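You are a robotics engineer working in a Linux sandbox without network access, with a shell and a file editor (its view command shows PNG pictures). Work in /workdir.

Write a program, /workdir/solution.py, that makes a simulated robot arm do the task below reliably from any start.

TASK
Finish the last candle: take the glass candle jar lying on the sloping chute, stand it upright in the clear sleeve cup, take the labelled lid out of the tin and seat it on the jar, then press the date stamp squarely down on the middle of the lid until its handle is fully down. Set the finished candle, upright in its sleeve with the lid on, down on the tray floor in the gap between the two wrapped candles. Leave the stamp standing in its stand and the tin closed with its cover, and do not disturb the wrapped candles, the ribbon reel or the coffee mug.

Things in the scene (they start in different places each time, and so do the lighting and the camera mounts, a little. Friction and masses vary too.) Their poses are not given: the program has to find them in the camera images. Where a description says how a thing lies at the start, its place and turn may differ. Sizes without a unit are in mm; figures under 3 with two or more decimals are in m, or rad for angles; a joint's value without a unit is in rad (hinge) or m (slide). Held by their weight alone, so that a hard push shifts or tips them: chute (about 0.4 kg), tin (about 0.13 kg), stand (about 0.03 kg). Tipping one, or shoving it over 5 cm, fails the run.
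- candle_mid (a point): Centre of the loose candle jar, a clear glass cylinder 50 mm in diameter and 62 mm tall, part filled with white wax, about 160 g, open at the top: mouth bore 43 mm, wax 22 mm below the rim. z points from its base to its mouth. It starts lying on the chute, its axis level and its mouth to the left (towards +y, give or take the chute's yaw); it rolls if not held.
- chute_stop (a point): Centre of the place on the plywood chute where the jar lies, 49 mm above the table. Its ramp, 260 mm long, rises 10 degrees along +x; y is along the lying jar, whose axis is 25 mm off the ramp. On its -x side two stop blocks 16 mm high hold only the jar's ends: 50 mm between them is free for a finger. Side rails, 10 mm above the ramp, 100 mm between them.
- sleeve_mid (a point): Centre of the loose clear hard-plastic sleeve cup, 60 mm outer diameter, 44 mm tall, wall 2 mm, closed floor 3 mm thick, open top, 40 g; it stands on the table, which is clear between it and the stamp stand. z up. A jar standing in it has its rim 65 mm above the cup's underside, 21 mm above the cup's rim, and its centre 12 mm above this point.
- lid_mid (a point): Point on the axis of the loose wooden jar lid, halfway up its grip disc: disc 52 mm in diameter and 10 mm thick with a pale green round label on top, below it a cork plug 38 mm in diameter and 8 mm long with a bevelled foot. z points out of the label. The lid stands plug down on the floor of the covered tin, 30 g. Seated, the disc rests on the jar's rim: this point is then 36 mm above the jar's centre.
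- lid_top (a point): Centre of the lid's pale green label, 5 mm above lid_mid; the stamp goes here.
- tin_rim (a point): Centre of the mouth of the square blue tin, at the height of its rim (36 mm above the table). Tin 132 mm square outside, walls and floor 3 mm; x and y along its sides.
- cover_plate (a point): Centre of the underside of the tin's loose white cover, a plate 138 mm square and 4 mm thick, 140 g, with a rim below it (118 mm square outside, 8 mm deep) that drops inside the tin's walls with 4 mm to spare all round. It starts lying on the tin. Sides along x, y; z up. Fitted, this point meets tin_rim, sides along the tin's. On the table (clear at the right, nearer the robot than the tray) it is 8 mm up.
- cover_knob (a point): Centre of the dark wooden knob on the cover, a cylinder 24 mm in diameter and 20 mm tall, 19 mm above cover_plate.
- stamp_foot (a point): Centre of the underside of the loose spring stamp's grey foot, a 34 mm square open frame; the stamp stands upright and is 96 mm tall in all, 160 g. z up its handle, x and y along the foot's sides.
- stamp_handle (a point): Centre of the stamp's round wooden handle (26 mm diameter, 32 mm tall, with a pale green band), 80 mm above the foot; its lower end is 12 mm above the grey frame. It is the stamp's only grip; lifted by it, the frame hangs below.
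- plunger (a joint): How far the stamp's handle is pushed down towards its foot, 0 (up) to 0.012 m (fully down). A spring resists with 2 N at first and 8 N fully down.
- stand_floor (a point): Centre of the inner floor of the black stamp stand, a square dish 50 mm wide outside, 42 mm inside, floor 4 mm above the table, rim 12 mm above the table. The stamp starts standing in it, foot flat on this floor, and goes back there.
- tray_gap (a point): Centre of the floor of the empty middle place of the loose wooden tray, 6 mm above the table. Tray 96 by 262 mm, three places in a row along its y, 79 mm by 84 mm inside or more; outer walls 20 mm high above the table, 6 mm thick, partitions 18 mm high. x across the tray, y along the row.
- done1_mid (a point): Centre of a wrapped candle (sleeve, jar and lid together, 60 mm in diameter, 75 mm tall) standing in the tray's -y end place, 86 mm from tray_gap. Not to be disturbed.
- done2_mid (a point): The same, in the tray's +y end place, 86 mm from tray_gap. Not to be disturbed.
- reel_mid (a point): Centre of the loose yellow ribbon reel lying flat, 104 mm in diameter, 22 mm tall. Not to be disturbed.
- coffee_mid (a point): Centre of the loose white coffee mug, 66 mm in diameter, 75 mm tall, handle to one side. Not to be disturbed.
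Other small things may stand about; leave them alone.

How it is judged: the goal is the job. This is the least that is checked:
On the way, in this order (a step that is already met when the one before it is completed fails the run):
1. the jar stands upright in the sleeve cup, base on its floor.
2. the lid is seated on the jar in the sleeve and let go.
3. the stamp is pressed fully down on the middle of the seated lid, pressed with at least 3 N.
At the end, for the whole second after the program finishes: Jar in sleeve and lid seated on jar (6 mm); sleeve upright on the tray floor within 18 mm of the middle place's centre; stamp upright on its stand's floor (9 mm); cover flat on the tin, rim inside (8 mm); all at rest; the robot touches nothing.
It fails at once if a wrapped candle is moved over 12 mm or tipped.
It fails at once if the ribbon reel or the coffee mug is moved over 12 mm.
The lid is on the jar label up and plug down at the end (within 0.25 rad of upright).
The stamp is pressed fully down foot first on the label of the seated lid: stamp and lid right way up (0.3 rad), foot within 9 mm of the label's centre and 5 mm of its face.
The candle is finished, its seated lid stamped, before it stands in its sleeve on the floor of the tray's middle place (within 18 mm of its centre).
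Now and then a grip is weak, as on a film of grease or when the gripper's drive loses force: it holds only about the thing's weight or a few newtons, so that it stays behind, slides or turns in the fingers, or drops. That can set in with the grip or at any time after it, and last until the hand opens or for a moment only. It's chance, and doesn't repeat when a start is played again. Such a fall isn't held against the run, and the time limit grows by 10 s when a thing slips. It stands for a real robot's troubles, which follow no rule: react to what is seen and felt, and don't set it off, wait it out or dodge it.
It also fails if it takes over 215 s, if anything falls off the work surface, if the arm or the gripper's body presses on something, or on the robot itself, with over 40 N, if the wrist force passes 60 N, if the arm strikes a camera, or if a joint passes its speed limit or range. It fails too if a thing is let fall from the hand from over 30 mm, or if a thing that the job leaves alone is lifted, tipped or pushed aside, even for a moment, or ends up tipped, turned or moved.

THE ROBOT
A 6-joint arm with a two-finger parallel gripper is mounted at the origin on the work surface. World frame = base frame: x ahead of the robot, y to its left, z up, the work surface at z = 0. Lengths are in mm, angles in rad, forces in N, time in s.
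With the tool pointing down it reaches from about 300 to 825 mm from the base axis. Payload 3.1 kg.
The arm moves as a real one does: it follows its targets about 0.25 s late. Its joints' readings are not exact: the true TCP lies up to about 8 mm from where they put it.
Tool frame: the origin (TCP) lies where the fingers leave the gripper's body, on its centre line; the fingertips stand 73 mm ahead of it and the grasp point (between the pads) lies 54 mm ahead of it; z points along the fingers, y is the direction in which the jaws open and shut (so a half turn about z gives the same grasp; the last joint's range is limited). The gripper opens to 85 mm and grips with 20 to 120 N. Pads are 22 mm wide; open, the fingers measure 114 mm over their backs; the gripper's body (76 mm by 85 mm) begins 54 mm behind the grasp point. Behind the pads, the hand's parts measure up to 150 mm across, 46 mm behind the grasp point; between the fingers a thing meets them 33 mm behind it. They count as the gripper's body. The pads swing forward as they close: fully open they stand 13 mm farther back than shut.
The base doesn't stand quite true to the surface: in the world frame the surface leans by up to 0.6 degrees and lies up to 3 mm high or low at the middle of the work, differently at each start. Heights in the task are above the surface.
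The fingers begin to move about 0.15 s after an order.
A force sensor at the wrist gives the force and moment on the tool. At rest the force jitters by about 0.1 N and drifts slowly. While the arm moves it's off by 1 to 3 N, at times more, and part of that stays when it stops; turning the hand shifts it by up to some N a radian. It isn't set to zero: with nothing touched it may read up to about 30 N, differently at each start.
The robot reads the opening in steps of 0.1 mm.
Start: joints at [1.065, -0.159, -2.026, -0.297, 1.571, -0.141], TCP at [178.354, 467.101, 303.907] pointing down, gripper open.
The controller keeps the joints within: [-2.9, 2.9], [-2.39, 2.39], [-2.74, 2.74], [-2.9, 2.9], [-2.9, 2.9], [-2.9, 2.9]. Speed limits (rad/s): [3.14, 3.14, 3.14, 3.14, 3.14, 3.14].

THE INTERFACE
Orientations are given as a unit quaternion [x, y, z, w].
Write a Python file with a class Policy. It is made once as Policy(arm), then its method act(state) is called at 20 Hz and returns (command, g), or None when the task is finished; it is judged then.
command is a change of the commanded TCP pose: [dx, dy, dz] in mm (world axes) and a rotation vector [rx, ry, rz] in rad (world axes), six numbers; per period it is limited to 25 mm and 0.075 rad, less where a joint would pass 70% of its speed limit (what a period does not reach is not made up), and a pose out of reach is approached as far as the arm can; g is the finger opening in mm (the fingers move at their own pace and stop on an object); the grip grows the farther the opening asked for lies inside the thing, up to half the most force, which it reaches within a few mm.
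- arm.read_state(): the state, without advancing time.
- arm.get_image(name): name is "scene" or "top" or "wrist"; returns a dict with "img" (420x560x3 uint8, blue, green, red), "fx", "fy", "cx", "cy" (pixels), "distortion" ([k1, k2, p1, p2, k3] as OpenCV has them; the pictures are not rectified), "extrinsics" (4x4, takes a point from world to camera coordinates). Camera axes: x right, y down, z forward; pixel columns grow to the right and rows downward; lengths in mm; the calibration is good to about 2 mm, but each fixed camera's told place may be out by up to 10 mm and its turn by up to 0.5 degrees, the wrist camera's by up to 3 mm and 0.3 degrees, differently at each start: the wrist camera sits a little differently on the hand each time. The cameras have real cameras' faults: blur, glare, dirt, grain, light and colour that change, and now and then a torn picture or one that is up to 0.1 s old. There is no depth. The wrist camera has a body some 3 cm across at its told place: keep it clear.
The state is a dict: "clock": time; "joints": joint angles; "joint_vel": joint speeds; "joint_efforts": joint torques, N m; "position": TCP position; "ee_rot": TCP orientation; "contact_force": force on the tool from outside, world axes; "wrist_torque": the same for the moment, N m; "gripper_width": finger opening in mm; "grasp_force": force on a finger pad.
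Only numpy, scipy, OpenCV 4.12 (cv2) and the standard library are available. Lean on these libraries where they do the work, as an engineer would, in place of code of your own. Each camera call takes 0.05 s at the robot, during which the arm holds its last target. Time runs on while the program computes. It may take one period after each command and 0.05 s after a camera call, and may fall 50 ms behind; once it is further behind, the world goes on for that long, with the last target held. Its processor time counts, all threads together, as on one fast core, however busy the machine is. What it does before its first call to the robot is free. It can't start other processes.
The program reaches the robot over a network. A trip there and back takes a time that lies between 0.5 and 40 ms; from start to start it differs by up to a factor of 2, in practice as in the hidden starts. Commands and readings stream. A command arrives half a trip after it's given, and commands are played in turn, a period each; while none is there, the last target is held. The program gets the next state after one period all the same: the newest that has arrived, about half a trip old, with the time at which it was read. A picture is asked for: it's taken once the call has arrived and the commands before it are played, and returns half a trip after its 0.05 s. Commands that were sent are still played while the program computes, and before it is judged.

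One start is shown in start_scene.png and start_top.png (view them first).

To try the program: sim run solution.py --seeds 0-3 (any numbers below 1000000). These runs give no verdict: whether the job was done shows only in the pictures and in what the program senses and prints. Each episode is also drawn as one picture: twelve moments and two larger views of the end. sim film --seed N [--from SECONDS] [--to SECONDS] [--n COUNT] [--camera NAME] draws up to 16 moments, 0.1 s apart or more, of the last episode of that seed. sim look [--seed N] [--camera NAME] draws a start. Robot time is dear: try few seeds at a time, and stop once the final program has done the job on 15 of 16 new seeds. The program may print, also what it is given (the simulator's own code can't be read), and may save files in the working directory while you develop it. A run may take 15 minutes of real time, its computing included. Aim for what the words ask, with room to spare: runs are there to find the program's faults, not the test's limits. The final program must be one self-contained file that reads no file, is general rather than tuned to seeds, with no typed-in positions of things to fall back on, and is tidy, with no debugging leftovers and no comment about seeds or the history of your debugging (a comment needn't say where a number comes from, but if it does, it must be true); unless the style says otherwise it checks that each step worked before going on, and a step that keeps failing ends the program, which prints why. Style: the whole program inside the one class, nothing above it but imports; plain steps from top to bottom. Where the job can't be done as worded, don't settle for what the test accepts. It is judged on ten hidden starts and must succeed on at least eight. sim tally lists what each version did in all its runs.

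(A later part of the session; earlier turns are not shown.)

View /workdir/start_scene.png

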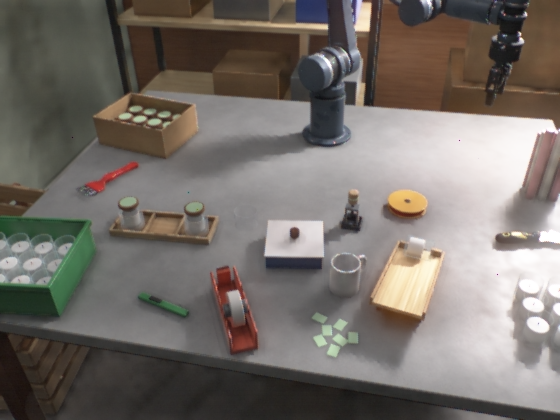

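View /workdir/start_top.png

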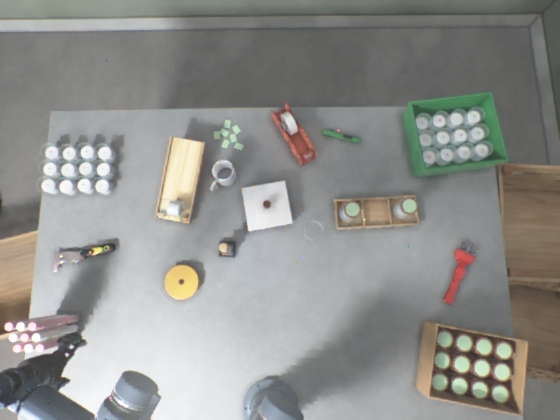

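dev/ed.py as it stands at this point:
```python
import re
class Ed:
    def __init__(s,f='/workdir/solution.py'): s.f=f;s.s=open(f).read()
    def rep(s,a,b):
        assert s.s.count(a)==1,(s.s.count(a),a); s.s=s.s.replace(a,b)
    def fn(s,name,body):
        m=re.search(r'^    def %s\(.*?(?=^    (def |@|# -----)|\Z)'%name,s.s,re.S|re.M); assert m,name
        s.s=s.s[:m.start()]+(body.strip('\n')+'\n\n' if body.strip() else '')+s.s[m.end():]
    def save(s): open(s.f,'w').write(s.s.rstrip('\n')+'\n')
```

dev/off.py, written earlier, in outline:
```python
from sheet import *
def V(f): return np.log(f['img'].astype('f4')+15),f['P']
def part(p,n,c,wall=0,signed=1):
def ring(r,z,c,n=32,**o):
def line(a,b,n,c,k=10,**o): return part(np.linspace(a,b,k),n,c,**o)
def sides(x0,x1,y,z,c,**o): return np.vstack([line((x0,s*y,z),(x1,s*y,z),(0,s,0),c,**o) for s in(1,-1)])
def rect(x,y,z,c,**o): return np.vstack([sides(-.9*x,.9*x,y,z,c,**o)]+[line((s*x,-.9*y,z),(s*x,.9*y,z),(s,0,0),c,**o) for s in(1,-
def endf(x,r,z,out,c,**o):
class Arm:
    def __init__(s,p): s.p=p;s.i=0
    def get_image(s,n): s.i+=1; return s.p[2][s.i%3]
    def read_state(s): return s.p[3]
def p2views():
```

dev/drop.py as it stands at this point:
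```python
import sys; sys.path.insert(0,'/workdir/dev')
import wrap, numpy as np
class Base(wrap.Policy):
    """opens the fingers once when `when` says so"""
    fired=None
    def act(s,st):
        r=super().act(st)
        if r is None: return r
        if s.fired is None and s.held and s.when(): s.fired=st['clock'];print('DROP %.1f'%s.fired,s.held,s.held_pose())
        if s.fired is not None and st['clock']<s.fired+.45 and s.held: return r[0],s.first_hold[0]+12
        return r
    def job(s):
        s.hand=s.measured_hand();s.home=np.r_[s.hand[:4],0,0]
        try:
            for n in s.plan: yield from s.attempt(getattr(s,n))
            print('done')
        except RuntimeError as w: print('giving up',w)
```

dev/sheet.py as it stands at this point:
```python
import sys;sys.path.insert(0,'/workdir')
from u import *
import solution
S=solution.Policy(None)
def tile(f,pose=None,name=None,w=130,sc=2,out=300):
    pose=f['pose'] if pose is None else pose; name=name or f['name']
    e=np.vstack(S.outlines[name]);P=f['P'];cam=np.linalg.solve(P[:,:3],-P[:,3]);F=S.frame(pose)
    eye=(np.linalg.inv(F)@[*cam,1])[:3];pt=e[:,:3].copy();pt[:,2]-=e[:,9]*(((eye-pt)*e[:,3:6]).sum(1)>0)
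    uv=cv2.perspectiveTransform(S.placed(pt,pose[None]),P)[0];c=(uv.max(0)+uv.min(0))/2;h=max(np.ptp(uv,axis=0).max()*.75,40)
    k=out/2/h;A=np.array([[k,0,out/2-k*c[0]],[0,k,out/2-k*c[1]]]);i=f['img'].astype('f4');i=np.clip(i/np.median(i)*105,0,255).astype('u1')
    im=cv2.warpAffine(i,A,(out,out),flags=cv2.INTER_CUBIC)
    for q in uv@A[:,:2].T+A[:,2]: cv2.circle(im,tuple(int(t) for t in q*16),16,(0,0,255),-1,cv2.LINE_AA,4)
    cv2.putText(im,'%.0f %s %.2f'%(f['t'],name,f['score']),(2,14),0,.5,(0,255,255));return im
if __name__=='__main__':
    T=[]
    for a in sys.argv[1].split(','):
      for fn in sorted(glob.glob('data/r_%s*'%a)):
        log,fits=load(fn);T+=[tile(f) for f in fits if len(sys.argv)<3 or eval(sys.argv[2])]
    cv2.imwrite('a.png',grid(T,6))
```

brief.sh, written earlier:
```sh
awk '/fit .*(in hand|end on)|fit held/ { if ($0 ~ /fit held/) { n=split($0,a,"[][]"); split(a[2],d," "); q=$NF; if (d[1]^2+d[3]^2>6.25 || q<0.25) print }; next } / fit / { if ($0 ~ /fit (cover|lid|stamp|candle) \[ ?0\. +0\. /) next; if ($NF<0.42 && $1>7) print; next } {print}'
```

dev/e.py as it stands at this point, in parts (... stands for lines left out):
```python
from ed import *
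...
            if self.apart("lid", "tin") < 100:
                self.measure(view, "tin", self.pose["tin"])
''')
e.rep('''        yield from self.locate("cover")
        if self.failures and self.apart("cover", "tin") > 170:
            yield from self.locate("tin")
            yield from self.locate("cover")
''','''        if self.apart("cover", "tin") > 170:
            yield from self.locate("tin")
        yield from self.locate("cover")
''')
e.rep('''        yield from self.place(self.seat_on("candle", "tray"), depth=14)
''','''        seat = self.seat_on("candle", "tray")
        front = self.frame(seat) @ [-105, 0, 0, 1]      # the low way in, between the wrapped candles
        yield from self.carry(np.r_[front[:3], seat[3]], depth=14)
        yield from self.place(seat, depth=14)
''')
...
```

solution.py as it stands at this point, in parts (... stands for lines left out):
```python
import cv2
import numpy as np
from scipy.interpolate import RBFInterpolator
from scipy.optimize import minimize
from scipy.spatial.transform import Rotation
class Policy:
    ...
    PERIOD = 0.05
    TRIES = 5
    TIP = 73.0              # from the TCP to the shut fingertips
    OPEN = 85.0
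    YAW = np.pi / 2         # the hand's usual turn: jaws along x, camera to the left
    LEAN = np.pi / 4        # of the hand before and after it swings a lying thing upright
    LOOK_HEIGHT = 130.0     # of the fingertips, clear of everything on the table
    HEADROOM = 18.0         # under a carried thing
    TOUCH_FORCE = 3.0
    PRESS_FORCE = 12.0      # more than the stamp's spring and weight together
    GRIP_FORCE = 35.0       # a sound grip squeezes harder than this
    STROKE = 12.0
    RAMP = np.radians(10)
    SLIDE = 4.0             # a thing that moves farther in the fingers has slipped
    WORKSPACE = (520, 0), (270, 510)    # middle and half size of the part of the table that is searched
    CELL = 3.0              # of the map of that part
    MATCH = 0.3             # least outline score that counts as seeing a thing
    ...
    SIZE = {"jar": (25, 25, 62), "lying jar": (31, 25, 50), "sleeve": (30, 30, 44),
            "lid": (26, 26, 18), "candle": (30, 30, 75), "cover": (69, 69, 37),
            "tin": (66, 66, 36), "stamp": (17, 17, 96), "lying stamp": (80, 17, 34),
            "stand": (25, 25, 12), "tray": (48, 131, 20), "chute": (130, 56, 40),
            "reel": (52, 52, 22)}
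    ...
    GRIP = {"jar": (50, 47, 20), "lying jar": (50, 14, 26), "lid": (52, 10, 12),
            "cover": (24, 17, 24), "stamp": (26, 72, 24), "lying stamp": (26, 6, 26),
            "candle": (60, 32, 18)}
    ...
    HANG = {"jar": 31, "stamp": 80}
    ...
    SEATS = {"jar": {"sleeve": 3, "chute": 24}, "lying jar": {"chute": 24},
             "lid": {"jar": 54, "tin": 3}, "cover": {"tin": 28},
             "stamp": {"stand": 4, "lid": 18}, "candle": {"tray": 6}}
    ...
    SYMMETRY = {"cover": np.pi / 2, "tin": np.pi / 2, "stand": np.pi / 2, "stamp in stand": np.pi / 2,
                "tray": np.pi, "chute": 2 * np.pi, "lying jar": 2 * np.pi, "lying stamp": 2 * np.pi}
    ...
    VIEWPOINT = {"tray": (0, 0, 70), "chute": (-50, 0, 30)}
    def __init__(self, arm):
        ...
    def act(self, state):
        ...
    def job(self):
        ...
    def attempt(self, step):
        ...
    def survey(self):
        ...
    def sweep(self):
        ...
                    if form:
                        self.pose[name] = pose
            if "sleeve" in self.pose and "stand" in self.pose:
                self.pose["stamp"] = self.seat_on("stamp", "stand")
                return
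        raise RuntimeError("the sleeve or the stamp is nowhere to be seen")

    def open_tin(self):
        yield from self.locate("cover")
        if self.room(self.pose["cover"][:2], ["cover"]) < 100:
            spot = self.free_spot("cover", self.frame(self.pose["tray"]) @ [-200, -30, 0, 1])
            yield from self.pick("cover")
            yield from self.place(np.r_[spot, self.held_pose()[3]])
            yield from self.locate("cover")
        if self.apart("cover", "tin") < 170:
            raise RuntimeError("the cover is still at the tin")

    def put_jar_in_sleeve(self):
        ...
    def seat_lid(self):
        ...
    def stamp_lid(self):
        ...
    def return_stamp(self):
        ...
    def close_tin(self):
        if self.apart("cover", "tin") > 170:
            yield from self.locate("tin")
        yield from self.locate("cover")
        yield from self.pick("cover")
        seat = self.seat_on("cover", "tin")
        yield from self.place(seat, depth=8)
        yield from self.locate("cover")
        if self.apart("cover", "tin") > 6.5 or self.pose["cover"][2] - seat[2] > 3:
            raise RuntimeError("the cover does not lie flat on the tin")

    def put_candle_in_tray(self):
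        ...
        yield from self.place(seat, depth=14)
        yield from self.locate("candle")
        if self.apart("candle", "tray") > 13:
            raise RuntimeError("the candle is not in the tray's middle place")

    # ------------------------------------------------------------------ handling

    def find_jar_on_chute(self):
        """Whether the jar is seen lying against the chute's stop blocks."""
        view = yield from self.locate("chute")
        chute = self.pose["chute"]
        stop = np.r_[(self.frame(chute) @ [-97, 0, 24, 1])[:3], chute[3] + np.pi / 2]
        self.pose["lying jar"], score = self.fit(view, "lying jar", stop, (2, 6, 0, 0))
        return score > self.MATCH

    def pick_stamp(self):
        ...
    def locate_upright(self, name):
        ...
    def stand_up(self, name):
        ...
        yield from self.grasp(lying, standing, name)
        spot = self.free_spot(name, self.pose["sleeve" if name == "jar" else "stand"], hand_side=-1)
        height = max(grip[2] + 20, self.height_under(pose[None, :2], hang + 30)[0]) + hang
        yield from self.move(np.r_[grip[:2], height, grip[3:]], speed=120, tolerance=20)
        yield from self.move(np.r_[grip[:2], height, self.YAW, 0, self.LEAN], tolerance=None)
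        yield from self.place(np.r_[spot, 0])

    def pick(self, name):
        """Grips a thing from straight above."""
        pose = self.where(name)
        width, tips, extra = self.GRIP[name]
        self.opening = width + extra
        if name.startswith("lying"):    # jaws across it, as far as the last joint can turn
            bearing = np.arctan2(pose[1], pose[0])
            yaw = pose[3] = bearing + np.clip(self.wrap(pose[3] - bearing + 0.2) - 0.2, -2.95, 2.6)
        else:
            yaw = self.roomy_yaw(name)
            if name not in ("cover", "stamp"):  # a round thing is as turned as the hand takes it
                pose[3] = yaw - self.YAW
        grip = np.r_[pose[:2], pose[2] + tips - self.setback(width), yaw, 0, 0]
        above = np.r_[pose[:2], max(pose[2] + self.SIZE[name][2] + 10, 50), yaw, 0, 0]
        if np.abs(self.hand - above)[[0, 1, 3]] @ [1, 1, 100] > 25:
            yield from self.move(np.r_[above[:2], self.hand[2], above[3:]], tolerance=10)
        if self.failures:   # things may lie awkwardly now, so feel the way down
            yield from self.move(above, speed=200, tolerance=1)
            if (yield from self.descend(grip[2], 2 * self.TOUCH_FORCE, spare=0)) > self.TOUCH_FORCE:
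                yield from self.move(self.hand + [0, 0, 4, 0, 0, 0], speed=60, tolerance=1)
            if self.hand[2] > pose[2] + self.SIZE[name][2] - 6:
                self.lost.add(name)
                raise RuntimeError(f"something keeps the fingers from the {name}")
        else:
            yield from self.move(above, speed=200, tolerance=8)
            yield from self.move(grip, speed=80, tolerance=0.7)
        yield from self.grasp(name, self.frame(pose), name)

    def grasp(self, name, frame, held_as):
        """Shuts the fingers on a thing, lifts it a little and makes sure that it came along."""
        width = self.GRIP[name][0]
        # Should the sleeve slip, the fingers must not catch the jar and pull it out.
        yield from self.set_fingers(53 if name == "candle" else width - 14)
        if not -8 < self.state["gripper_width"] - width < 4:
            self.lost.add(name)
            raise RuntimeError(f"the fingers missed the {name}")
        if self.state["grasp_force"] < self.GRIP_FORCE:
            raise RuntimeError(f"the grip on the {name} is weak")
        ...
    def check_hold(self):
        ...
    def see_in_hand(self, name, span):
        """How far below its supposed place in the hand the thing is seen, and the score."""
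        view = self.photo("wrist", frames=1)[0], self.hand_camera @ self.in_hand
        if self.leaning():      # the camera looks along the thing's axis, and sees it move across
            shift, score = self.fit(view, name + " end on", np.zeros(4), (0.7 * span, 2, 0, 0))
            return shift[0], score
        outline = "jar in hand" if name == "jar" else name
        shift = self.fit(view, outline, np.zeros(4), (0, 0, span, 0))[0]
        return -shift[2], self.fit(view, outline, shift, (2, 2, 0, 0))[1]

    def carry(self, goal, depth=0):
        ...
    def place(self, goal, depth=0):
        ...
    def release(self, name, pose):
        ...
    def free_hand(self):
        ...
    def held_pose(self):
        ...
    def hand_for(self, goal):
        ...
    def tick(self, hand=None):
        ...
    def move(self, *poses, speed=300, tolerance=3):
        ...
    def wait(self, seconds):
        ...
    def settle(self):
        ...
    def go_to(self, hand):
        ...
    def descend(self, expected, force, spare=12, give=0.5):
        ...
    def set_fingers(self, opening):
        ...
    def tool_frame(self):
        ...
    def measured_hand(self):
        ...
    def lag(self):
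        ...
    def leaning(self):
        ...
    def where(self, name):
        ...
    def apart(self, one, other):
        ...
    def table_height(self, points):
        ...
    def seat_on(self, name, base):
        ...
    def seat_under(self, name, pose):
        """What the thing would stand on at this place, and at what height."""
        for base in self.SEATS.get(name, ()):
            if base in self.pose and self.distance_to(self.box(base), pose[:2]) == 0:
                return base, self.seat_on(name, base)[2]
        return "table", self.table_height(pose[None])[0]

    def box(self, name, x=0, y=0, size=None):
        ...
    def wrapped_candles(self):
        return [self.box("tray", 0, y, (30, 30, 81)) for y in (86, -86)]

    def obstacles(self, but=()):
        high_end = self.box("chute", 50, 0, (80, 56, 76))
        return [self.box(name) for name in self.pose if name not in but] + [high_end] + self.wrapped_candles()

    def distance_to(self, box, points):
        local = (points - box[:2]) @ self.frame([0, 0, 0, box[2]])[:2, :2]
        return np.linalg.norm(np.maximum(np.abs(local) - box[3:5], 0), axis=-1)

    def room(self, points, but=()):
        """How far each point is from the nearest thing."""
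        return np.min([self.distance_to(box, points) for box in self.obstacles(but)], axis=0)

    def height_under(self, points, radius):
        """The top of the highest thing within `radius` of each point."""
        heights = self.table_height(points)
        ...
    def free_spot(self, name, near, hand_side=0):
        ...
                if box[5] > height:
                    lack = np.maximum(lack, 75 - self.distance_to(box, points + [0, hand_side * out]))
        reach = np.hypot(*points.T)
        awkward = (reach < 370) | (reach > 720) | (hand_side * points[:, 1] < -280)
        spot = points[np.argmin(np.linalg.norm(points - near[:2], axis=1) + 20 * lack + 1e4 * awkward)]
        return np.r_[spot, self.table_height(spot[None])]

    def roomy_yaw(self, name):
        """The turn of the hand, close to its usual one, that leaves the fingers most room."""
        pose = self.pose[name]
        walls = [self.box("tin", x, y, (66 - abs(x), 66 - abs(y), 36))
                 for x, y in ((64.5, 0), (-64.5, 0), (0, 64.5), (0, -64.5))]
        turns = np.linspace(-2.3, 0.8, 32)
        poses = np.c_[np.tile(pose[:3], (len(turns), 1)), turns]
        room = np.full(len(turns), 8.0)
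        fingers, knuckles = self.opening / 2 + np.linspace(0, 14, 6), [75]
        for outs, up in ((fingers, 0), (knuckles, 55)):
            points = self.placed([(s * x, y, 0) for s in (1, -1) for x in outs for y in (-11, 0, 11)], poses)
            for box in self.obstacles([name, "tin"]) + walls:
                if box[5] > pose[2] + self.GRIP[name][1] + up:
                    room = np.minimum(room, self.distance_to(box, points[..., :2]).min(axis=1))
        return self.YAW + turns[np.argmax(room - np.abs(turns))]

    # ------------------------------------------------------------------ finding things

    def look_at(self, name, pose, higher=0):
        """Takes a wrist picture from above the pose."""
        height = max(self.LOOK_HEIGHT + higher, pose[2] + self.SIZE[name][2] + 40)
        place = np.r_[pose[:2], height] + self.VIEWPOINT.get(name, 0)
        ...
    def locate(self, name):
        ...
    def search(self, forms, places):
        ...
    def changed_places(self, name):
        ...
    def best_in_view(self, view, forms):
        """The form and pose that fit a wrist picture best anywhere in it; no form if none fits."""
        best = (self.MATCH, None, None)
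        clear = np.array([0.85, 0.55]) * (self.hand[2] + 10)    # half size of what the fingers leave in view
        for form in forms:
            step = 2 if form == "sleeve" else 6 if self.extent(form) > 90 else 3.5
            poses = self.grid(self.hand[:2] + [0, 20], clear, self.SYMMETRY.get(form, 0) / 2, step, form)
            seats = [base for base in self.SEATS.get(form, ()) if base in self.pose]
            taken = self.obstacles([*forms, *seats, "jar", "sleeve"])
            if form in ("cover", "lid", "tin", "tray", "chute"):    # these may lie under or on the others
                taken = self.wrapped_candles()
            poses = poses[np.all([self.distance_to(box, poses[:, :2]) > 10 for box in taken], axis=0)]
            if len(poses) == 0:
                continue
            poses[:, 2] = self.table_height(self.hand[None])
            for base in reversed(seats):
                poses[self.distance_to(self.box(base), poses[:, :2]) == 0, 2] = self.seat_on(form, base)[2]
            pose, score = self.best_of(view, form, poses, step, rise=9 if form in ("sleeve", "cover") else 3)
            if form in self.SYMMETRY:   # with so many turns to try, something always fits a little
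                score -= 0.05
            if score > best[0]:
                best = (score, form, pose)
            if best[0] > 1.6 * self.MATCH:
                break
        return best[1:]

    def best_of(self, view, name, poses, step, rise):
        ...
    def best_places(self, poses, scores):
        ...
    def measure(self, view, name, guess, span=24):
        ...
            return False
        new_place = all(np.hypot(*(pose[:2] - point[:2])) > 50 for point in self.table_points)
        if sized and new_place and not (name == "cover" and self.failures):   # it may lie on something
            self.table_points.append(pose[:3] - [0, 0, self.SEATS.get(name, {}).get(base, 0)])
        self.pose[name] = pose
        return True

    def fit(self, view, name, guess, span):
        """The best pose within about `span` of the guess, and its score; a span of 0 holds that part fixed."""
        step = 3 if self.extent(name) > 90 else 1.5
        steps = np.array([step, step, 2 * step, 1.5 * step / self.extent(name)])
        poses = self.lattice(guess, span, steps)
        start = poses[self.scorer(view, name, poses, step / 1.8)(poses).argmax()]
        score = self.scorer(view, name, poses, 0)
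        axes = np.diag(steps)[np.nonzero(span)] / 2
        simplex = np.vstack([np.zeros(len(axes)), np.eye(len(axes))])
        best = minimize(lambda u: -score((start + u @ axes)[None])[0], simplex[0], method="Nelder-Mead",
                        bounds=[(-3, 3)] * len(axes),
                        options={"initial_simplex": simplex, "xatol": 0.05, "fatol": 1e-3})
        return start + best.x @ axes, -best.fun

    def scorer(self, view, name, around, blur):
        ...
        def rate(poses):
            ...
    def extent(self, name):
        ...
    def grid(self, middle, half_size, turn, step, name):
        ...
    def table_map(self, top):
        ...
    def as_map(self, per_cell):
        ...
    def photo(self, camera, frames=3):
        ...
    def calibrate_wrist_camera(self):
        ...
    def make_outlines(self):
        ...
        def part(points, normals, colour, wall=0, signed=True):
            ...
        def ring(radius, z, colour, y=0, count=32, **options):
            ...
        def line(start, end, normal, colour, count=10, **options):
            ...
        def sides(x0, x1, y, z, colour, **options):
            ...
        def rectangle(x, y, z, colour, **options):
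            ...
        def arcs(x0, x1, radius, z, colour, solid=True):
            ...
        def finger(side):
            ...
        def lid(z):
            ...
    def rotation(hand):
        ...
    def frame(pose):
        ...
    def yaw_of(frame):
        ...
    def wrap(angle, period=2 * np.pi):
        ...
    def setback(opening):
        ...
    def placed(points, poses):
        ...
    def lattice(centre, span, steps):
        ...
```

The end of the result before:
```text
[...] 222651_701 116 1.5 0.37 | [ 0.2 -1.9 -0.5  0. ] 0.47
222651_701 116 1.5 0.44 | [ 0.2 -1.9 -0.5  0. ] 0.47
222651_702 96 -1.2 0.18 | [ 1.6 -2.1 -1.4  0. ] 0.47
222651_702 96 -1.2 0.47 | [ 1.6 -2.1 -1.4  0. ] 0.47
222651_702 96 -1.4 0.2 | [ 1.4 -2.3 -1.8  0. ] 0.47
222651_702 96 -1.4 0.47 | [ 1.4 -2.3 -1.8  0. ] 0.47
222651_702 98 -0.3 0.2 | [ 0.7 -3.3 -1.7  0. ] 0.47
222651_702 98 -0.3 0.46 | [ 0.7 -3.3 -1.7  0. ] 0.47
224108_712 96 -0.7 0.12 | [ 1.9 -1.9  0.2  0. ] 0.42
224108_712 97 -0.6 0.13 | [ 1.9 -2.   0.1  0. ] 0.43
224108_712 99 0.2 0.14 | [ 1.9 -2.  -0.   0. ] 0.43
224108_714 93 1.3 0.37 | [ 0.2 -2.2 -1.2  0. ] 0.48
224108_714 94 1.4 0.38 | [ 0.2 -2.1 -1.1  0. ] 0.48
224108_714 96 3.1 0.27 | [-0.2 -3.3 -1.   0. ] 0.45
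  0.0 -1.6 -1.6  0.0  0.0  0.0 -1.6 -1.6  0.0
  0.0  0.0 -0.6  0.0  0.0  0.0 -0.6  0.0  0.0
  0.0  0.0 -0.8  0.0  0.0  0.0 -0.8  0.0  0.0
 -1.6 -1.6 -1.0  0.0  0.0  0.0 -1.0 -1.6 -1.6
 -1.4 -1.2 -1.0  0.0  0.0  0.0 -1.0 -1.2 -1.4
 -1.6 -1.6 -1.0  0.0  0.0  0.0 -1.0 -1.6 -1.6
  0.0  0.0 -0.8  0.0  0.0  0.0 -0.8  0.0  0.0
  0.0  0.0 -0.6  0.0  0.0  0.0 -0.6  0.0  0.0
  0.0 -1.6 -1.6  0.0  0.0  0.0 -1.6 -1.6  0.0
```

```bash
cd /workdir/dev; cat > e.py <<'E'
from ed import *
e=Ed()
e.fn('roomy_yaw','''
    def roomy_yaw(self, name):
        """The turn of the hand, close to its usual one, that leaves the fingers most room."""
        pose = self.pose[name]
        turns = np.linspace(-2.3, 0.8, 32)
        poses = np.c_[np.tile(pose[:3], (len(turns), 1)), turns]
        room = np.full(len(turns), 8.0)
        for out, up in ((self.opening / 2 + 14, 0), (75, 55)):     # the fingers' backs, the knuckles
            corners = self.placed([(x, y, 0) for x in (out, -out) for y in (-11, 0, 11)], poses)[..., :2]
            for box in self.obstacles([name]):
                if box[5] > pose[2] + self.GRIP[name][1] + up:
                    gaps = self.distance_to(box, corners)
                    if self.distance_to(box, pose[:2]) < 0:     # it lies inside the other's walls
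                        gaps = -gaps - 3
                    room = np.minimum(room, gaps.min(axis=1))
        return self.YAW + turns[np.argmax(room - np.abs(turns))]
''')
e.fn('distance_to','''
    def distance_to(self, box, points):
        """How far each point is outside the box; negative inside."""
        beyond = np.abs((points - box[:2]) @ self.frame([0, 0, 0, box[2]])[:2, :2]) - box[3:5]
        return np.linalg.norm(np.maximum(beyond, 0), axis=-1) + np.minimum(beyond.max(axis=-1), 0)
''')
e.rep("self.distance_to(self.box(base), pose[:2]) == 0","self.distance_to(self.box(base), pose[:2]) < 0")
e.rep("poses[:, :2]) == 0, 2]","poses[:, :2]) < 0, 2]")
e.rep('''        shift = self.fit(view, outline, np.zeros(4), (0, 0, span, 0))[0]
''','''        play = 4.5 * (name == "candle")     # of the jar in the sleeve
        shift = self.fit(view, outline, np.zeros(4), (play, play, span, 0))[0]
''')
e.save()
E
python3 e.py; grep -n "distance_to" ../solution.py; python3 - <<'E'
from off import *
S.pose={'tin':np.array([648,0,0,0.]),'tray':np.array([570,-350,0,0.]),'chute':np.array([550,250,0,0.])};S.opening=64
for y in range(-36,37,9): 
    o=''
    for x in range(-36,37,9):
        S.pose['lid']=np.array([648+x,y,3,0.]);o+='%5.1f'%(S.roomy_yaw('lid')-S.YAW)
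    print(o)
E
```

```text
589:            if base in self.pose and self.distance_to(self.box(base), pose[:2]) < 0:
606:    def distance_to(self, box, points):
613:        return np.min([self.distance_to(box, points) for box in self.obstacles(but)], axis=0)
619:            heights = np.where(self.distance_to(box, points) < radius, np.maximum(heights, box[5]), heights)
633:                    lack = np.maximum(lack, 75 - self.distance_to(box, points + [0, hand_side * out]))
649:                    gaps = self.distance_to(box, corners)
650:                    if self.distance_to(box, pose[:2]) < 0:     # it lies inside the other's walls
719:            poses = poses[np.all([self.distance_to(box, poses[:, :2]) > 10 for box in taken], axis=0)]
724:                poses[self.distance_to(self.box(base), poses[:, :2]) < 0, 2] = self.seat_on(form, base)[2]
 -0.8 -0.6  0.0  0.0  0.0  0.0  0.0 -0.6 -0.8
 -1.0 -0.8 -0.6  0.0  0.0  0.0 -0.6 -0.8 -1.0
 -1.6 -1.0 -0.8  0.0  0.0  0.0 -0.8 -1.0 -1.6
 -1.6 -1.6 -1.0  0.0  0.0  0.0 -1.0 -1.6 -1.6
 -1.4 -1.2 -1.0  0.0  0.0  0.0 -1.0 -1.2 -1.4
 -1.6 -1.6 -1.0  0.0  0.0  0.0 -1.0 -1.6 -1.6
 -1.6 -1.0 -0.8  0.0  0.0  0.0 -0.8 -1.0 -1.6
 -1.0 -0.8 -0.6  0.0  0.0  0.0 -0.6 -0.8 -1.0
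 -0.8 -0.6  0.0  0.0  0.0  0.0  0.0 -0.6 -0.8
```

```bash
cd /workdir/dev; cat > d_cover.py <<'E'
import sys; sys.path.insert(0,'/workdir/dev')
import drop, numpy as np
class Policy(drop.Base):
    plan=['survey','sweep','open_tin','close_tin']
    def when(s): return s.held=='cover' and np.hypot(*(s.held_pose()-s.pose['tin'])[:2])>50
E
cat > d_candle.py <<'E'
import sys; sys.path.insert(0,'/workdir/dev')
import drop, numpy as np
class Policy(drop.Base):
    plan=['survey','sweep','open_tin','put_jar_in_sleeve','seat_lid','put_candle_in_tray']
    n=0
    def when(s):
        return s.held=='lid' and np.hypot(*(s.held_pose()-s.pose['tin'])[:2])>6 if s.n==0 else s.held=='candle' and np.hypot(*(s.held_pose()-s.pose['tray'])[:2])<150
    def act(s,st):
        if s.fired and s.n==0 and st['clock']>s.fired+5: s.n=1;s.fired=None
        return super().act(st)
E
cd ..; (sim run dev/d_cover.py --seeds 13,14 > dev/o1.txt 2>&1 &  sim run dev/d_candle.py --seeds 9 > dev/o2.txt 2>&1; wait); cat dev/o1.txt dev/o2.txt | sh dev/brief.sh
```

```text
seed 13: ran (44.53 s, 2.58 s of it while the program computed)
  peaks (forces smoothed over 0.04 s; joint_speed as a share of its limit): {'wrist_N': 12.42, 'joint_speed': 0.43}
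  printed:
    id 225421_778
    0.3 best covered tin [666.58  26.77   0.     0.16] 0.82 hand [174.91 464.27 225.66]
    0.3 best tray [ 566.3  -311.      0.      0.07] 0.62 hand [174.91 464.27 225.66]
    0.3 best chute [645.76 332.29   0.    -0.03] 0.63 hand [174.91 464.27 225.66]
    0.3 best reel [347.74 304.07   0.     0.  ] 0.68 hand [174.91 464.27 225.66]
    5.4 best sleeve [ 608.48 -130.     -2.64    0.  ] 0.15 hand [475. -43. 185.]
    5.4 best stamp in stand [473.86 -98.07   4.23   0.09] 0.61 hand [475. -43. 185.]
    7.1 best sleeve [398.14 205.4    1.47   0.  ] 0.56 hand [472. 107. 185.]
    DROP 13.1 cover [630.    -7.83  70.73   0.16]
    14 s, open_tin: the cover slipped out of the fingers
    15.7 best cover [567.32 -59.08   2.21   0.4 ] 0.62 hand [ 547.74 -116.69  230.  ]
    19.7 descend None short 26.2 force 9.9 peak 10.4 47.970000000000006 5
    21 s, open_tin: something keeps the fingers from the cover
    23.0 best cover [564.36 -62.4  -10.14   0.41] 0.62 hand [565.23 -62.65 230.  ]
    27.0 descend None short 24.9 force 11.8 peak 12.7 47.970000000000006 6
    28 s, open_tin: something keeps the fingers from the cover
    30.4 best cover [564.   -63.   -10.5    0.42] 0.61 hand [564.94 -62.49 230.  ]
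    34.4 descend None short 25.3 force 11.5 peak 12.7 47.970000000000006 6
    35 s, open_tin: something keeps the fingers from the cover
    37.7 best cover [563.51 -63.43 -10.75   0.42] 0.61 hand [564.45 -62.88 230.  ]
    41.7 descend None short 25.2 force 11.1 peak 11.8 47.970000000000006 6
    43 s, open_tin: something keeps the fingers from the cover
    giving up open_tin failed 5 times
    wall 244 in act 64
seed 14: ran (45.69 s, 2.61 s of it while the program computed)
  peaks (forces smoothed over 0.04 s; joint_speed as a share of its limit): {'wrist_N': 13.08, 'joint_speed': 0.42}
  printed:
    id 225421_779
    0.3 best covered tin [641.76   2.12   0.    -0.21] 0.82 hand [177.55 463.25 223.22]
    0.3 best tray [ 599.97 -257.22    0.      0.07] 0.63 hand [177.55 463.25 223.22]
    0.3 best chute [616.97 337.2    0.     0.17] 0.61 hand [177.55 463.25 223.22]
    0.3 best reel [350.92 301.78   0.     0.  ] 0.66 hand [177.55 463.25 223.22]
    5.1 best sleeve [453.85 129.53   4.16   0.  ] 0.12 hand [466.  44. 185.]
    5.1 best stamp in stand [539.51 -27.43   3.01  -0.13] 0.09 hand [466.  44. 185.]
    6.7 best sleeve [ 405.24 -175.53   -1.96    0.  ] 0.18 hand [ 457. -103.  185.]
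    6.7 best stamp in stand [ 424.09 -173.71    0.61    0.05] 0.54 hand [ 457. -103.  185.]
    8.7 best sleeve [511.17 124.56  -2.7    0.  ] 0.56 hand [508. 164. 185.]
    DROP 14.7 cover [608.22 -46.92 102.33  -0.2 ]
    15 s, open_tin: the cover slipped out of the fingers
    17.3 best cover [516.53 -66.43   1.11   0.11] 0.52 hand [ 508.49 -188.53  230.  ]
    21.3 descend None short 21.4 force 13.1 peak 13.8 47.970000000000006 7
    22 s, open_tin: something keeps the fingers from the cover
    24.7 best cover [513.25 -65.99  -7.44   0.12] 0.64 hand [515.54 -66.57 230.  ]
    28.6 descend None short 20.9 force 12.8 peak 14.3 47.970000000000006 6
    30 s, open_tin: something keeps the fingers from the cover
    31.9 best cover [512.56 -65.78  -7.94   0.12] 0.63 hand [515.17 -66.39 230.  ]
    35.7 descend None short 21.0 force 10.8 peak 11.5 47.970000000000006 6
    37 s, open_tin: something keeps the fingers from the cover
    39.0 best cover [511.91 -65.65  -8.08   0.12] 0.63 hand [514.5  -66.26 230.  ]
    42.9 descend None short 20.6 force 13.3 peak 14.2 47.970000000000006 7
    44 s, open_tin: something keeps the fingers from the cover
    giving up open_tin failed 5 times
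    wall 242 in act 73
seed 13 drawn, picture: /workdir/pics/film_55_13.png
seed 14 drawn, picture: /workdir/pics/film_55_14.png
2 run
seed 9: ran (111.74 s, 2.51 s of it while the program computed)
  peaks (forces smoothed over 0.04 s; joint_speed as a share of its limit): {'wrist_N': 10.48, 'joint_speed': 0.44}
  printed:
    id 225421_783
    0.3 best covered tin [623.39  65.04   0.    -0.22] 0.76 hand [173.62 464.78 223.24]
    0.3 best tray [ 629.62 -272.65    0.     -0.  ] 0.59 hand [173.62 464.78 223.24]
    0.3 best chute [690.5  329.77   0.     0.11] 0.50 hand [173.62 464.78 223.24]
    0.3 best reel [397.83 294.56   0.     0.  ] 0.58 hand [173.62 464.78 223.24]
    5.4 best sleeve [503.38 -80.68  -2.12   0.  ] 0.59 hand [478. -64. 185.]
    5.4 best stamp in stand [ 612.51 -113.58   -2.59    0.01] 0.17 hand [478. -64. 185.]
    7.1 best stamp in stand [478.52  97.48   2.87   0.16] 0.53 hand [445.  86. 185.]
    17.4 descend cover short 2.6 force 8.2 peak 8.9 21.771 60
    34.7 descend jar short 2.0 force 12.4 peak 12.7 48.216 63
    47.4 descend jar short 0.1 force 9.3 peak 9.7 47.724000000000004 63
    DROP 54.7 lid [606.85  72.36   1.3   -0.  ]
    55.1 fit held lid  d [ 0.    0.   -7.03  0.  ] q 0.51
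    55.2 fit held lid  d [ 0.    0.   -7.41  0.  ] q 0.50
    56 s, seat_lid: the lid slipped out of the fingers
    58.0 best lid [601.13  72.35  -1.55   0.  ] 0.74 hand [607.99  72.37 230.  ]
    66.0 descend None short 0.0 force 0.2 peak 1.3 63.96 0
    67 s, seat_lid: the lid slipped out of the fingers
    69.5 best lid [606.55  71.29  -3.17   0.  ] 0.74 hand [601.06  72.01 230.  ]
    77.5 descend None short 0.0 force 0.4 peak 1.2 63.96 0
    82.9 descend lid short -0.6 force 4.8 peak 5.3 47.601000000000006 62
    90.2 fit candle [ 1.99 -1.85  0.62  0.  ] d [ 1.99 -1.85  0.62  0.  ] q 0.34
    DROP 92.0 candle [ 511.87 -170.72   29.84    0.  ]
    92.7 fit held candle  d [ 2.25 -2.93  2.27  0.  ] q 0.02
    92.8 fit held candle  d [ 3.49  2.77 -2.33  0.  ] q 0.02
    93 s, put_candle_in_tray: the candle slipped out of the fingers
    96.5 best candle [ 521.13 -214.24    1.56    0.  ] 0.67 hand [ 515.77 -266.04  230.  ]
    102.1 descend None short 0.2 force 0.2 peak 0.8 77.98200000000001 0
    102.6 fit candle [3.5  2.35 3.97 0.  ] d [3.5  2.35 3.97 0.  ] q 0.24
    103.7 fit held candle  d [3.6  2.38 4.23 0.  ] q 0.24
    104.5 fit held candle  d [3.2  2.84 2.76 0.  ] q 0.29
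    105.6 fit held candle  d [2.68 2.39 3.84 0.  ] q 0.28
    108.7 descend candle short -1.9 force 6.1 peak 6.3 57.81000000000001 64
    done
    wall 500 in act 120
seed 9 drawn, picture: /workdir/pics/film_56_9.png
1 run
```

```bash
cd /workdir/dev; python3 sheet.py 225421_778,225421_779 "f['name']=='cover' and 14<f['t']<26"; cd ..; sim film --seed 13 --from 12.6 --to 21 --n 12 --camera scene
```

View /workdir/pics/film_55_14.png

View /workdir/dev/a.png

View /workdir/pics/film_56_9.png

```text
picture: /workdir/pics/part_5_13.png
```

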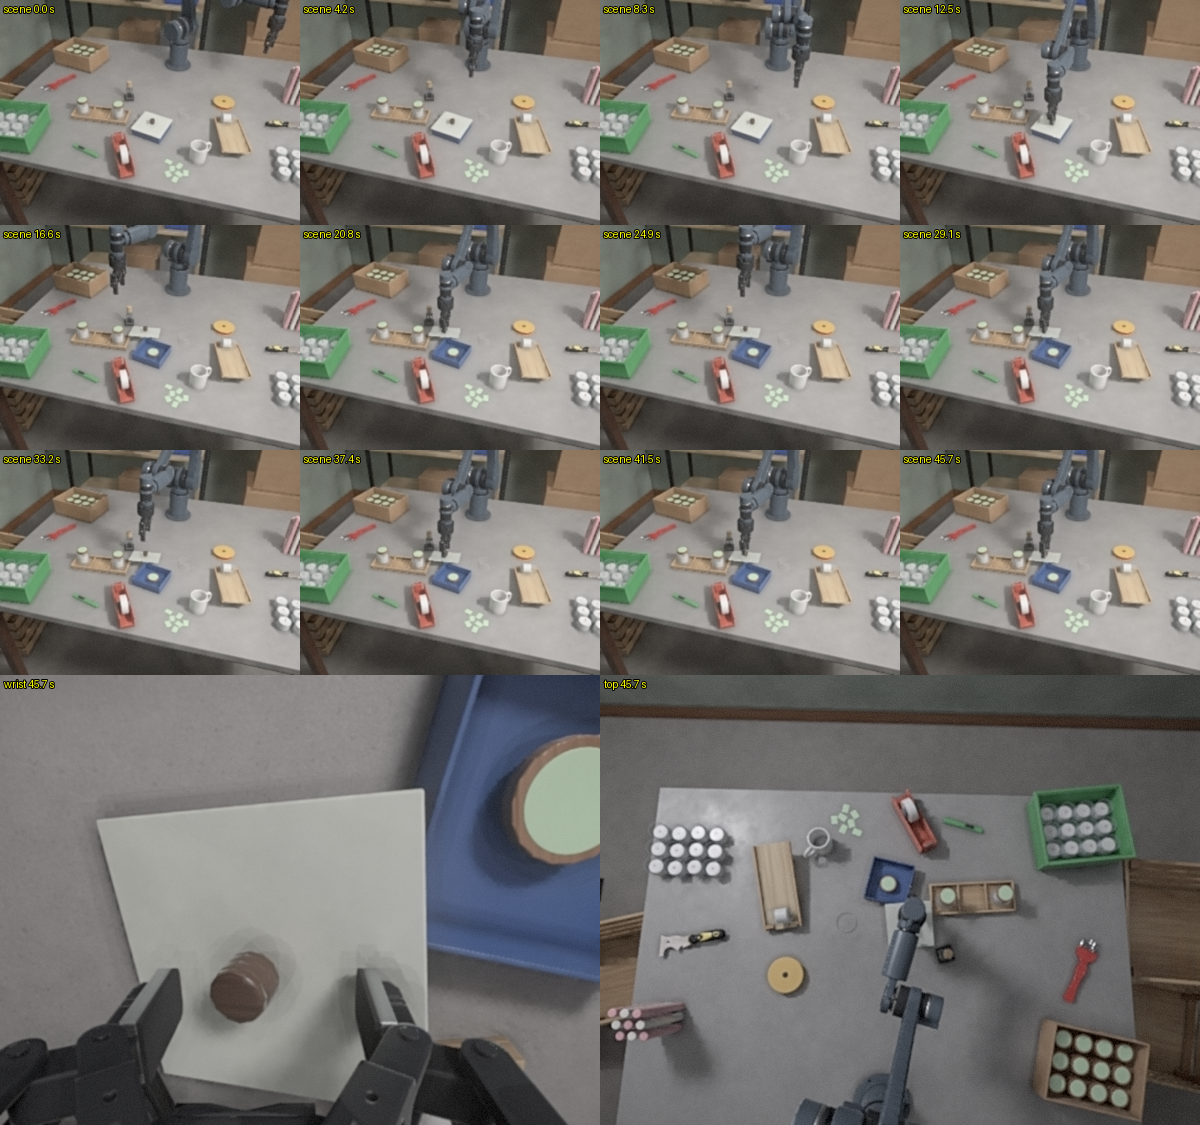

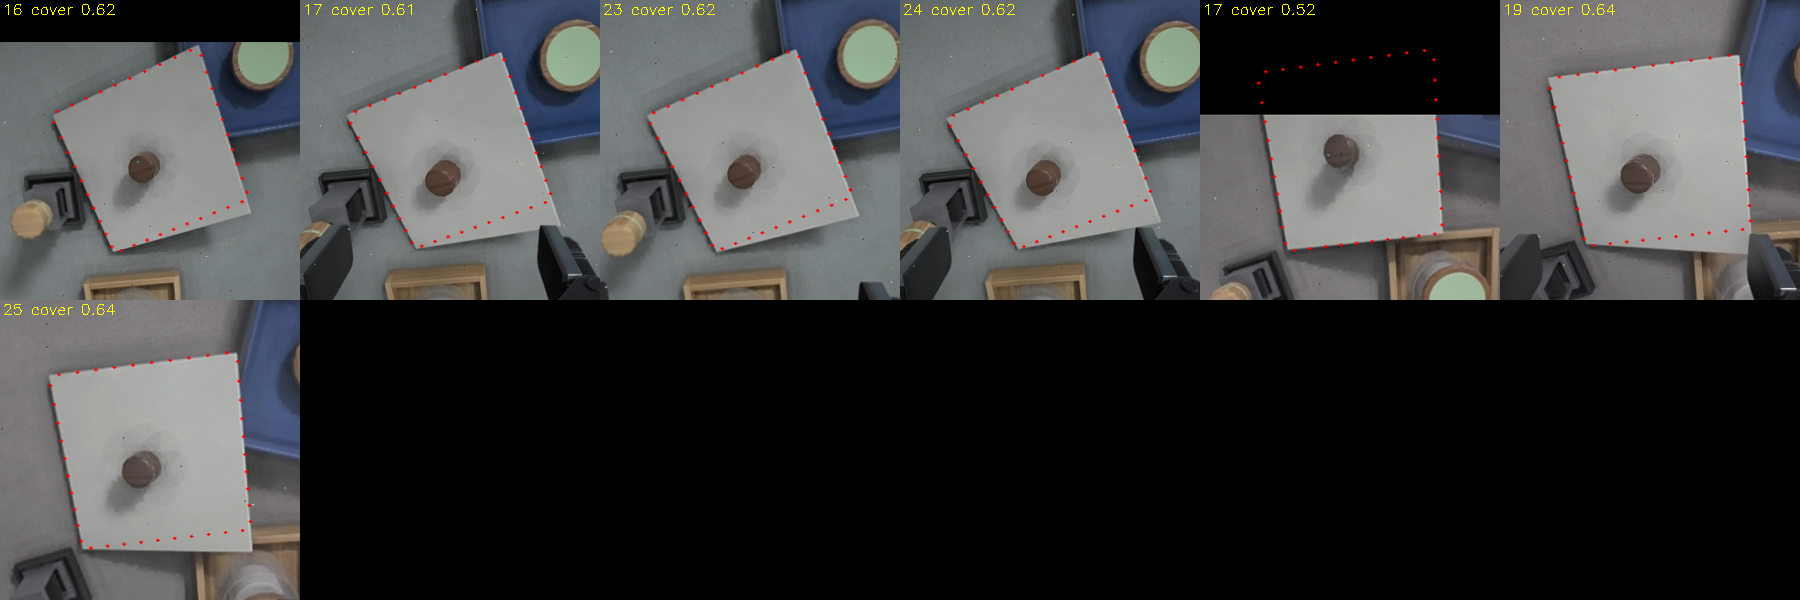

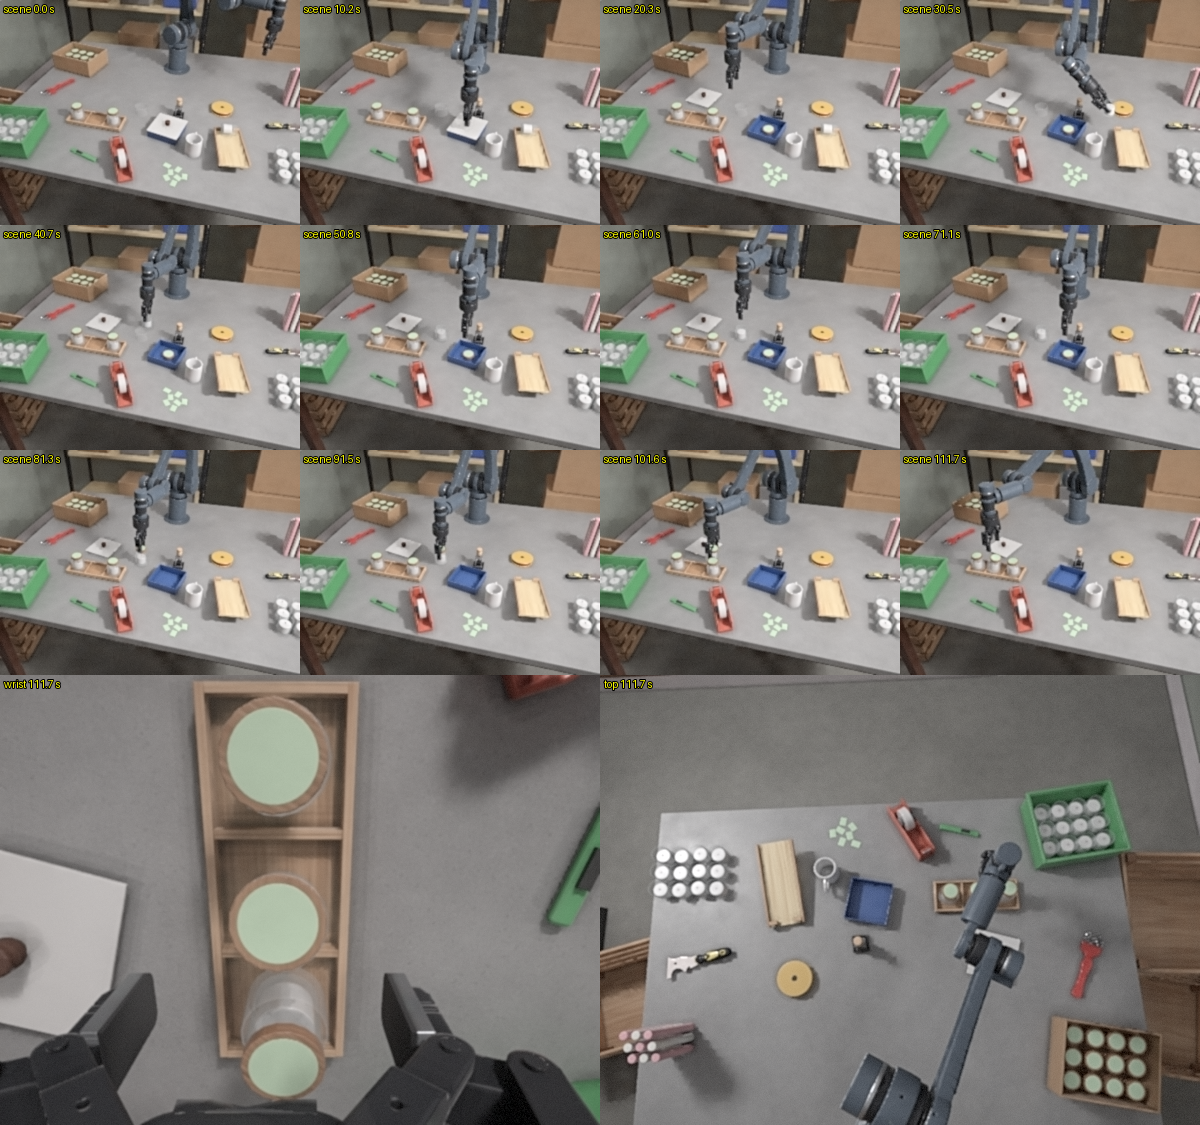

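```bash
cd /workdir/dev; cat > t9.py <<'E'
from off import *
import time
from scipy.spatial.transform import Rotation
def tf(view,pose):
    image,P=view;best=(0,)
    for tilt in S.lattice((0,0),(.45,.45),(.09,.09)) if 0 else [np.array([x,y]) for x in np.arange(-.45,.46,.09) for y in np.arange(-.45,.46,.09) if np.hypot(x,y)<.5]:
        fr=S.frame(np.r_[pose[:2],max(pose[2],0)+60*np.hypot(*tilt),pose[3]]);fr[:3,:3]=Rotation.from_rotvec([*tilt,0]).as_matrix()@fr[:3,:3]
        p,q=S.fit((image,P@fr),'cover',np.zeros(4),(12,12,12,.1))
        if not tilt.any() or np.hypot(*tilt)<.01: q0=q
        if q>best[0]: best=(q,tilt,(fr@S.frame(p)@[0,0,27,1])[:3],(fr@S.frame(p))[2,3])
    return round(q0,2),[np.round(b,2) for b in best]
for r,f in allfits('r_225421')+allfits('r_224108_712'):
    if f['name']=='cover' and f['pose'][0]>100 and f['span'][0]!=9 or (f['name']=='cover' and f['span'][2]==10):
        t=time.process_time();print(r,'%.0f'%f['t'],f['pose'].round(1),*tf(V(f),f['pose']),'%.1fs'%(time.process_time()-t))
E
python3 t9.py | sed 's/np.float64//g;s/array//g'
```

```text
225421_778 9 [654.7  28.5  26.2   0.2] 0.79 [(0.79), ([0., 0.]), ([654.64,  28.53,  53.28]), (26.28)] 6.0s
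225421_778 17 [565.2 -62.6  -8.4   0.4] 0.61 [(0.74), ([ 0.09, -0.27]), ([559.45, -64.73,  39.25]), (13.34)] 5.7s
225421_778 24 [564.9 -62.5  -7.3   0.4] 0.62 [(0.73), ([ 0.09, -0.27]), ([559.14, -64.82,  39.38]), (13.46)] 5.9s
225421_778 32 [564.4 -62.9  -7.8   0.4] 0.62 [(0.72), ([ 0.09, -0.27]), ([558.81, -65.23,  39.24]), (13.33)] 7.0s
225421_778 39 [564.  -63.4  -7.7   0.4] 0.62 [(0.73), ([ 0.09, -0.27]), ([558.37, -65.69,  39.24]), (13.33)] 8.1s
225421_779 10 [642.    0.4  26.6  -0.2] 0.79 [(0.79), ([0., 0.]), ([641.96,   0.35,  53.63]), (26.63)] 8.1s
225421_779 19 [515.5 -66.6  -2.8   0.1] 0.64 [(0.72), ([ 0.  , -0.27]), ([508.01, -66.64,  38.52]), (12.5)] 8.6s
225421_779 26 [515.2 -66.4  -2.2   0.1] 0.64 [(0.72), ([ 0.  , -0.27]), ([507.46, -66.44,  39.04]), (13.01)] 7.9s
225421_779 33 [514.5 -66.3  -2.1   0.1] 0.64 [(0.72), ([ 0.  , -0.27]), ([506.8 , -66.28,  39.07]), (13.05)] 7.8s
225421_779 40 [513.9 -66.1  -1.9   0.1] 0.64 [(0.72), ([ 0.  , -0.27]), ([506.1 , -66.12,  38.96]), (12.94)] 8.0s
225421_783 9 [610.4  69.5  25.5  -0.2] 0.78 [(0.78), ([0., 0.]), ([610.37,  69.55,  52.54]), (25.54)] 7.6s
225421_783 19 [ 431.5 -304.3    0.4   -0.2] 0.79 [(0.79), ([0., 0.]), ([ 431.53, -304.33,   27.38]), (0.38)] 7.8s
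224108_712 8 [618.9  25.9  28.1   0.1] 0.76 [(0.76), ([0., 0.]), ([618.87,  25.86,  54.93]), (27.93)] 7.8s
224108_712 19 [ 413.4 -318.6   -3.     0.1] 0.82 [(0.82), ([0., 0.]), ([ 413.39, -318.59,   23.98]), (-3.02)] 7.9s
224108_712 80 [ 413.3 -318.5   -3.4    0.1] 0.82 [(0.82), ([0., 0.]), ([ 413.34, -318.48,   23.49]), (-3.51)] 7.1s
224108_712 90 [621.   23.9  28.2   0.1] 0.79 [(0.79), ([0., 0.]), ([621.03,  23.9 ,  55.2 ]), (28.2)] 7.7s
```

```bash
cd /workdir/dev; cat > e.py <<'E'
from ed import *
e=Ed()
e.rep('''    def open_tin(self):
        yield from self.locate("cover")
''','''    def open_tin(self):
        yield from self.locate_flat_cover()
''')
e.rep('''            spot = self.free_spot("cover", self.frame(self.pose["tray"]) @ [-200, -30, 0, 1])
            yield from self.pick("cover")
            yield from self.place(np.r_[spot, self.held_pose()[3]])
            yield from self.locate("cover")
''','''            yield from self.pick("cover")
            yield from self.park_cover()
''')
e.rep('''        if self.apart("cover", "tin") > 170:
            yield from self.locate("tin")
        yield from self.locate("cover")
''','''        if self.failures:
            yield from self.locate_flat_cover()
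        if self.apart("cover", "tin") > 170:
            yield from self.locate("tin")
        yield from self.locate("cover")
''')
e.rep('''    def find_jar_on_chute(self):
''','''    def park_cover(self):
        spot = self.free_spot("cover", self.frame(self.pose["tray"]) @ [-200, -30, 0, 1])
        yield from self.place(np.r_[spot, self.held_pose()[3]])
        yield from self.locate("cover")

    def locate_flat_cover(self):
        """Locates the cover, and parks it first if a fall has left it sloping."""
        view = yield from self.locate("cover")
        if not self.failures:
            return
        frame = self.fit_sloping(view, "cover")
        slope = np.arccos(frame[2, 2])
        if slope > 0.07:
            downhill = np.arctan2(frame[1, 2], frame[0, 2])
            turn = self.wrap(downhill + 0.75, np.pi) - 0.75     # jaws along the slope
            self.pose["cover"][:3] = frame[:3, 3]
            yield from self.reach_and_grasp("cover", frame, self.YAW + turn, slope * np.cos(downhill - turn))
            yield from self.move(self.hand + [0, 0, 70 * slope, 0, 0, 0], speed=100)
            yield from self.move(np.r_[self.hand[:4], 0, 0])
            yield from self.park_cover()

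    def find_jar_on_chute(self):
''')
e.fn('pick','''
    def pick(self, name):
        """Grips a thing from straight above."""
        pose = self.where(name)
        if name.startswith("lying"):    # jaws across it, as far as the last joint can turn
            bearing = np.arctan2(pose[1], pose[0])
            yaw = pose[3] = bearing + np.clip(self.wrap(pose[3] - bearing + 0.2) - 0.2, -2.95, 2.6)
        else:
            yaw = self.roomy_yaw(name)
            if name not in ("cover", "stamp"):  # a round thing is as turned as the hand takes it
                pose[3] = yaw - self.YAW
        yield from self.reach_and_grasp(name, self.frame(pose), yaw, 0)

    def reach_and_grasp(self, name, frame, yaw, roll):
        width, tips, extra = self.GRIP[name]
        top = frame[2, 3] + self.SIZE[name][2]
        grip = np.r_[(frame @ [0, 0, tips - self.setback(width), 1])[:3], yaw, roll, 0]
        above = np.r_[grip[:2], max(top + 10, 50), grip[3:]]
        self.opening = width + extra
        if np.abs(self.hand - above)[[0, 1, 3]] @ [1, 1, 100] > 25:
            yield from self.move(np.r_[above[:2], self.hand[2], above[3:]], tolerance=10)
        if self.failures:   # things may lie awkwardly now, so feel the way down
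            yield from self.move(above, speed=200, tolerance=1)
            if (yield from self.descend(grip[2], 2 * self.TOUCH_FORCE, spare=0)) > self.TOUCH_FORCE:
                yield from self.move(self.hand + [0, 0, 4, 0, 0, 0], speed=60, tolerance=1)
            if self.hand[2] > top - 6:
                self.lost.add(name)
                raise RuntimeError(f"something keeps the fingers from the {name}")
        else:
            yield from self.move(above, speed=200, tolerance=8)
            yield from self.move(grip, speed=80, tolerance=0.7)
        yield from self.grasp(name, frame, name)
''')
e.rep('''        pose = self.pose[name]
        turns =''','''        pose = self.pose[name]
        width, tips, extra = self.GRIP[name]
        turns =''')
e.rep("((self.opening / 2 + 14, 0), (75, 55)):     # the","(((width + extra) / 2 + 14, 0), (75, 55)):    # the")
e.rep("pose[2] + self.GRIP[name][1] + up","pose[2] + tips + up")
e.rep('''    def fit(self, view, name, guess, span):
''','''    def fit_sloping(self, view, name):
        """The frame of a flat thing that may rest with one side on something."""
        image, projection = view
        pose = self.pose[name]
        lowest = max(pose[2], self.table_height(pose[None])[0])

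        def fitted(tilt):
            frame = self.frame([*pose[:2], lowest + 60 * np.hypot(*tilt[:2]), pose[3]])
            frame[:3, :3] = Rotation.from_rotvec(tilt[:3]).as_matrix() @ frame[:3, :3]
            shift, score = self.fit((image, projection @ frame), name, np.zeros(4), (12, 12, 12, 0.1))
            return score, tilt, frame @ self.frame(shift)

        tilt = np.zeros(4)
        for span, step in ((0.45, 0.15), (0.05, 0.05)):
            tilts = self.lattice(tilt, (span, span, 0, 0), [step] * 4)
            _, tilt, frame = max(map(fitted, tilts), key=lambda result: result[0])
        return frame

    def fit(self, view, name, guess, span):
''')
e.save()
E
python3 e.py; python3 - <<'E'
from off import *
from scipy.spatial.transform import Rotation as R
import time
for tv in ([.1,-.27,0],[-.2,.1,0],[.3,0,0],[-.3,0,0]):
    n=R.from_rotvec(tv).apply([0,0,1]);slope=np.arccos(n[2]);d=np.arctan2(n[1],n[0]);turn=S.wrap(d+.75,np.pi)-.75
    print(n.round(2),S.rotation([0,0,0,S.YAW+turn,slope*np.cos(d-turn),0]).apply([0,0,-1]).round(2),round(turn,2))
for r,f in allfits('r_225421_77'):
    if f['name']=='cover' and f['span'][2]==10 and f['t']<20:
        S.pose={'cover':f['pose']};t=time.process_time();fr=S.fit_sloping(V(f),'cover');print(fr[:3,2].round(2),fr[:3,3].round(1),time.process_time()-t)
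E
```

```text
[-0.27 -0.1   0.96] [-0.27 -0.1   0.96] 0.35
[0.1  0.2  0.98] [0.1  0.2  0.98] -2.03
[ 0.   -0.3   0.96] [ 0.   -0.3   0.96] -1.57
[0.   0.3  0.96] [0.   0.3  0.96] -1.57
[0. 0. 1.] [654.6  28.5  26.3] 5.734745825999999
[-0.29 -0.15  0.94] [566.7 -61.3  18.6] 5.705443817999999
[0. 0. 1.] [642.    0.3  26.6] 5.398826925999998
[-0.3  -0.05  0.95] [515.  -65.9  16.1] 5.761917162
```

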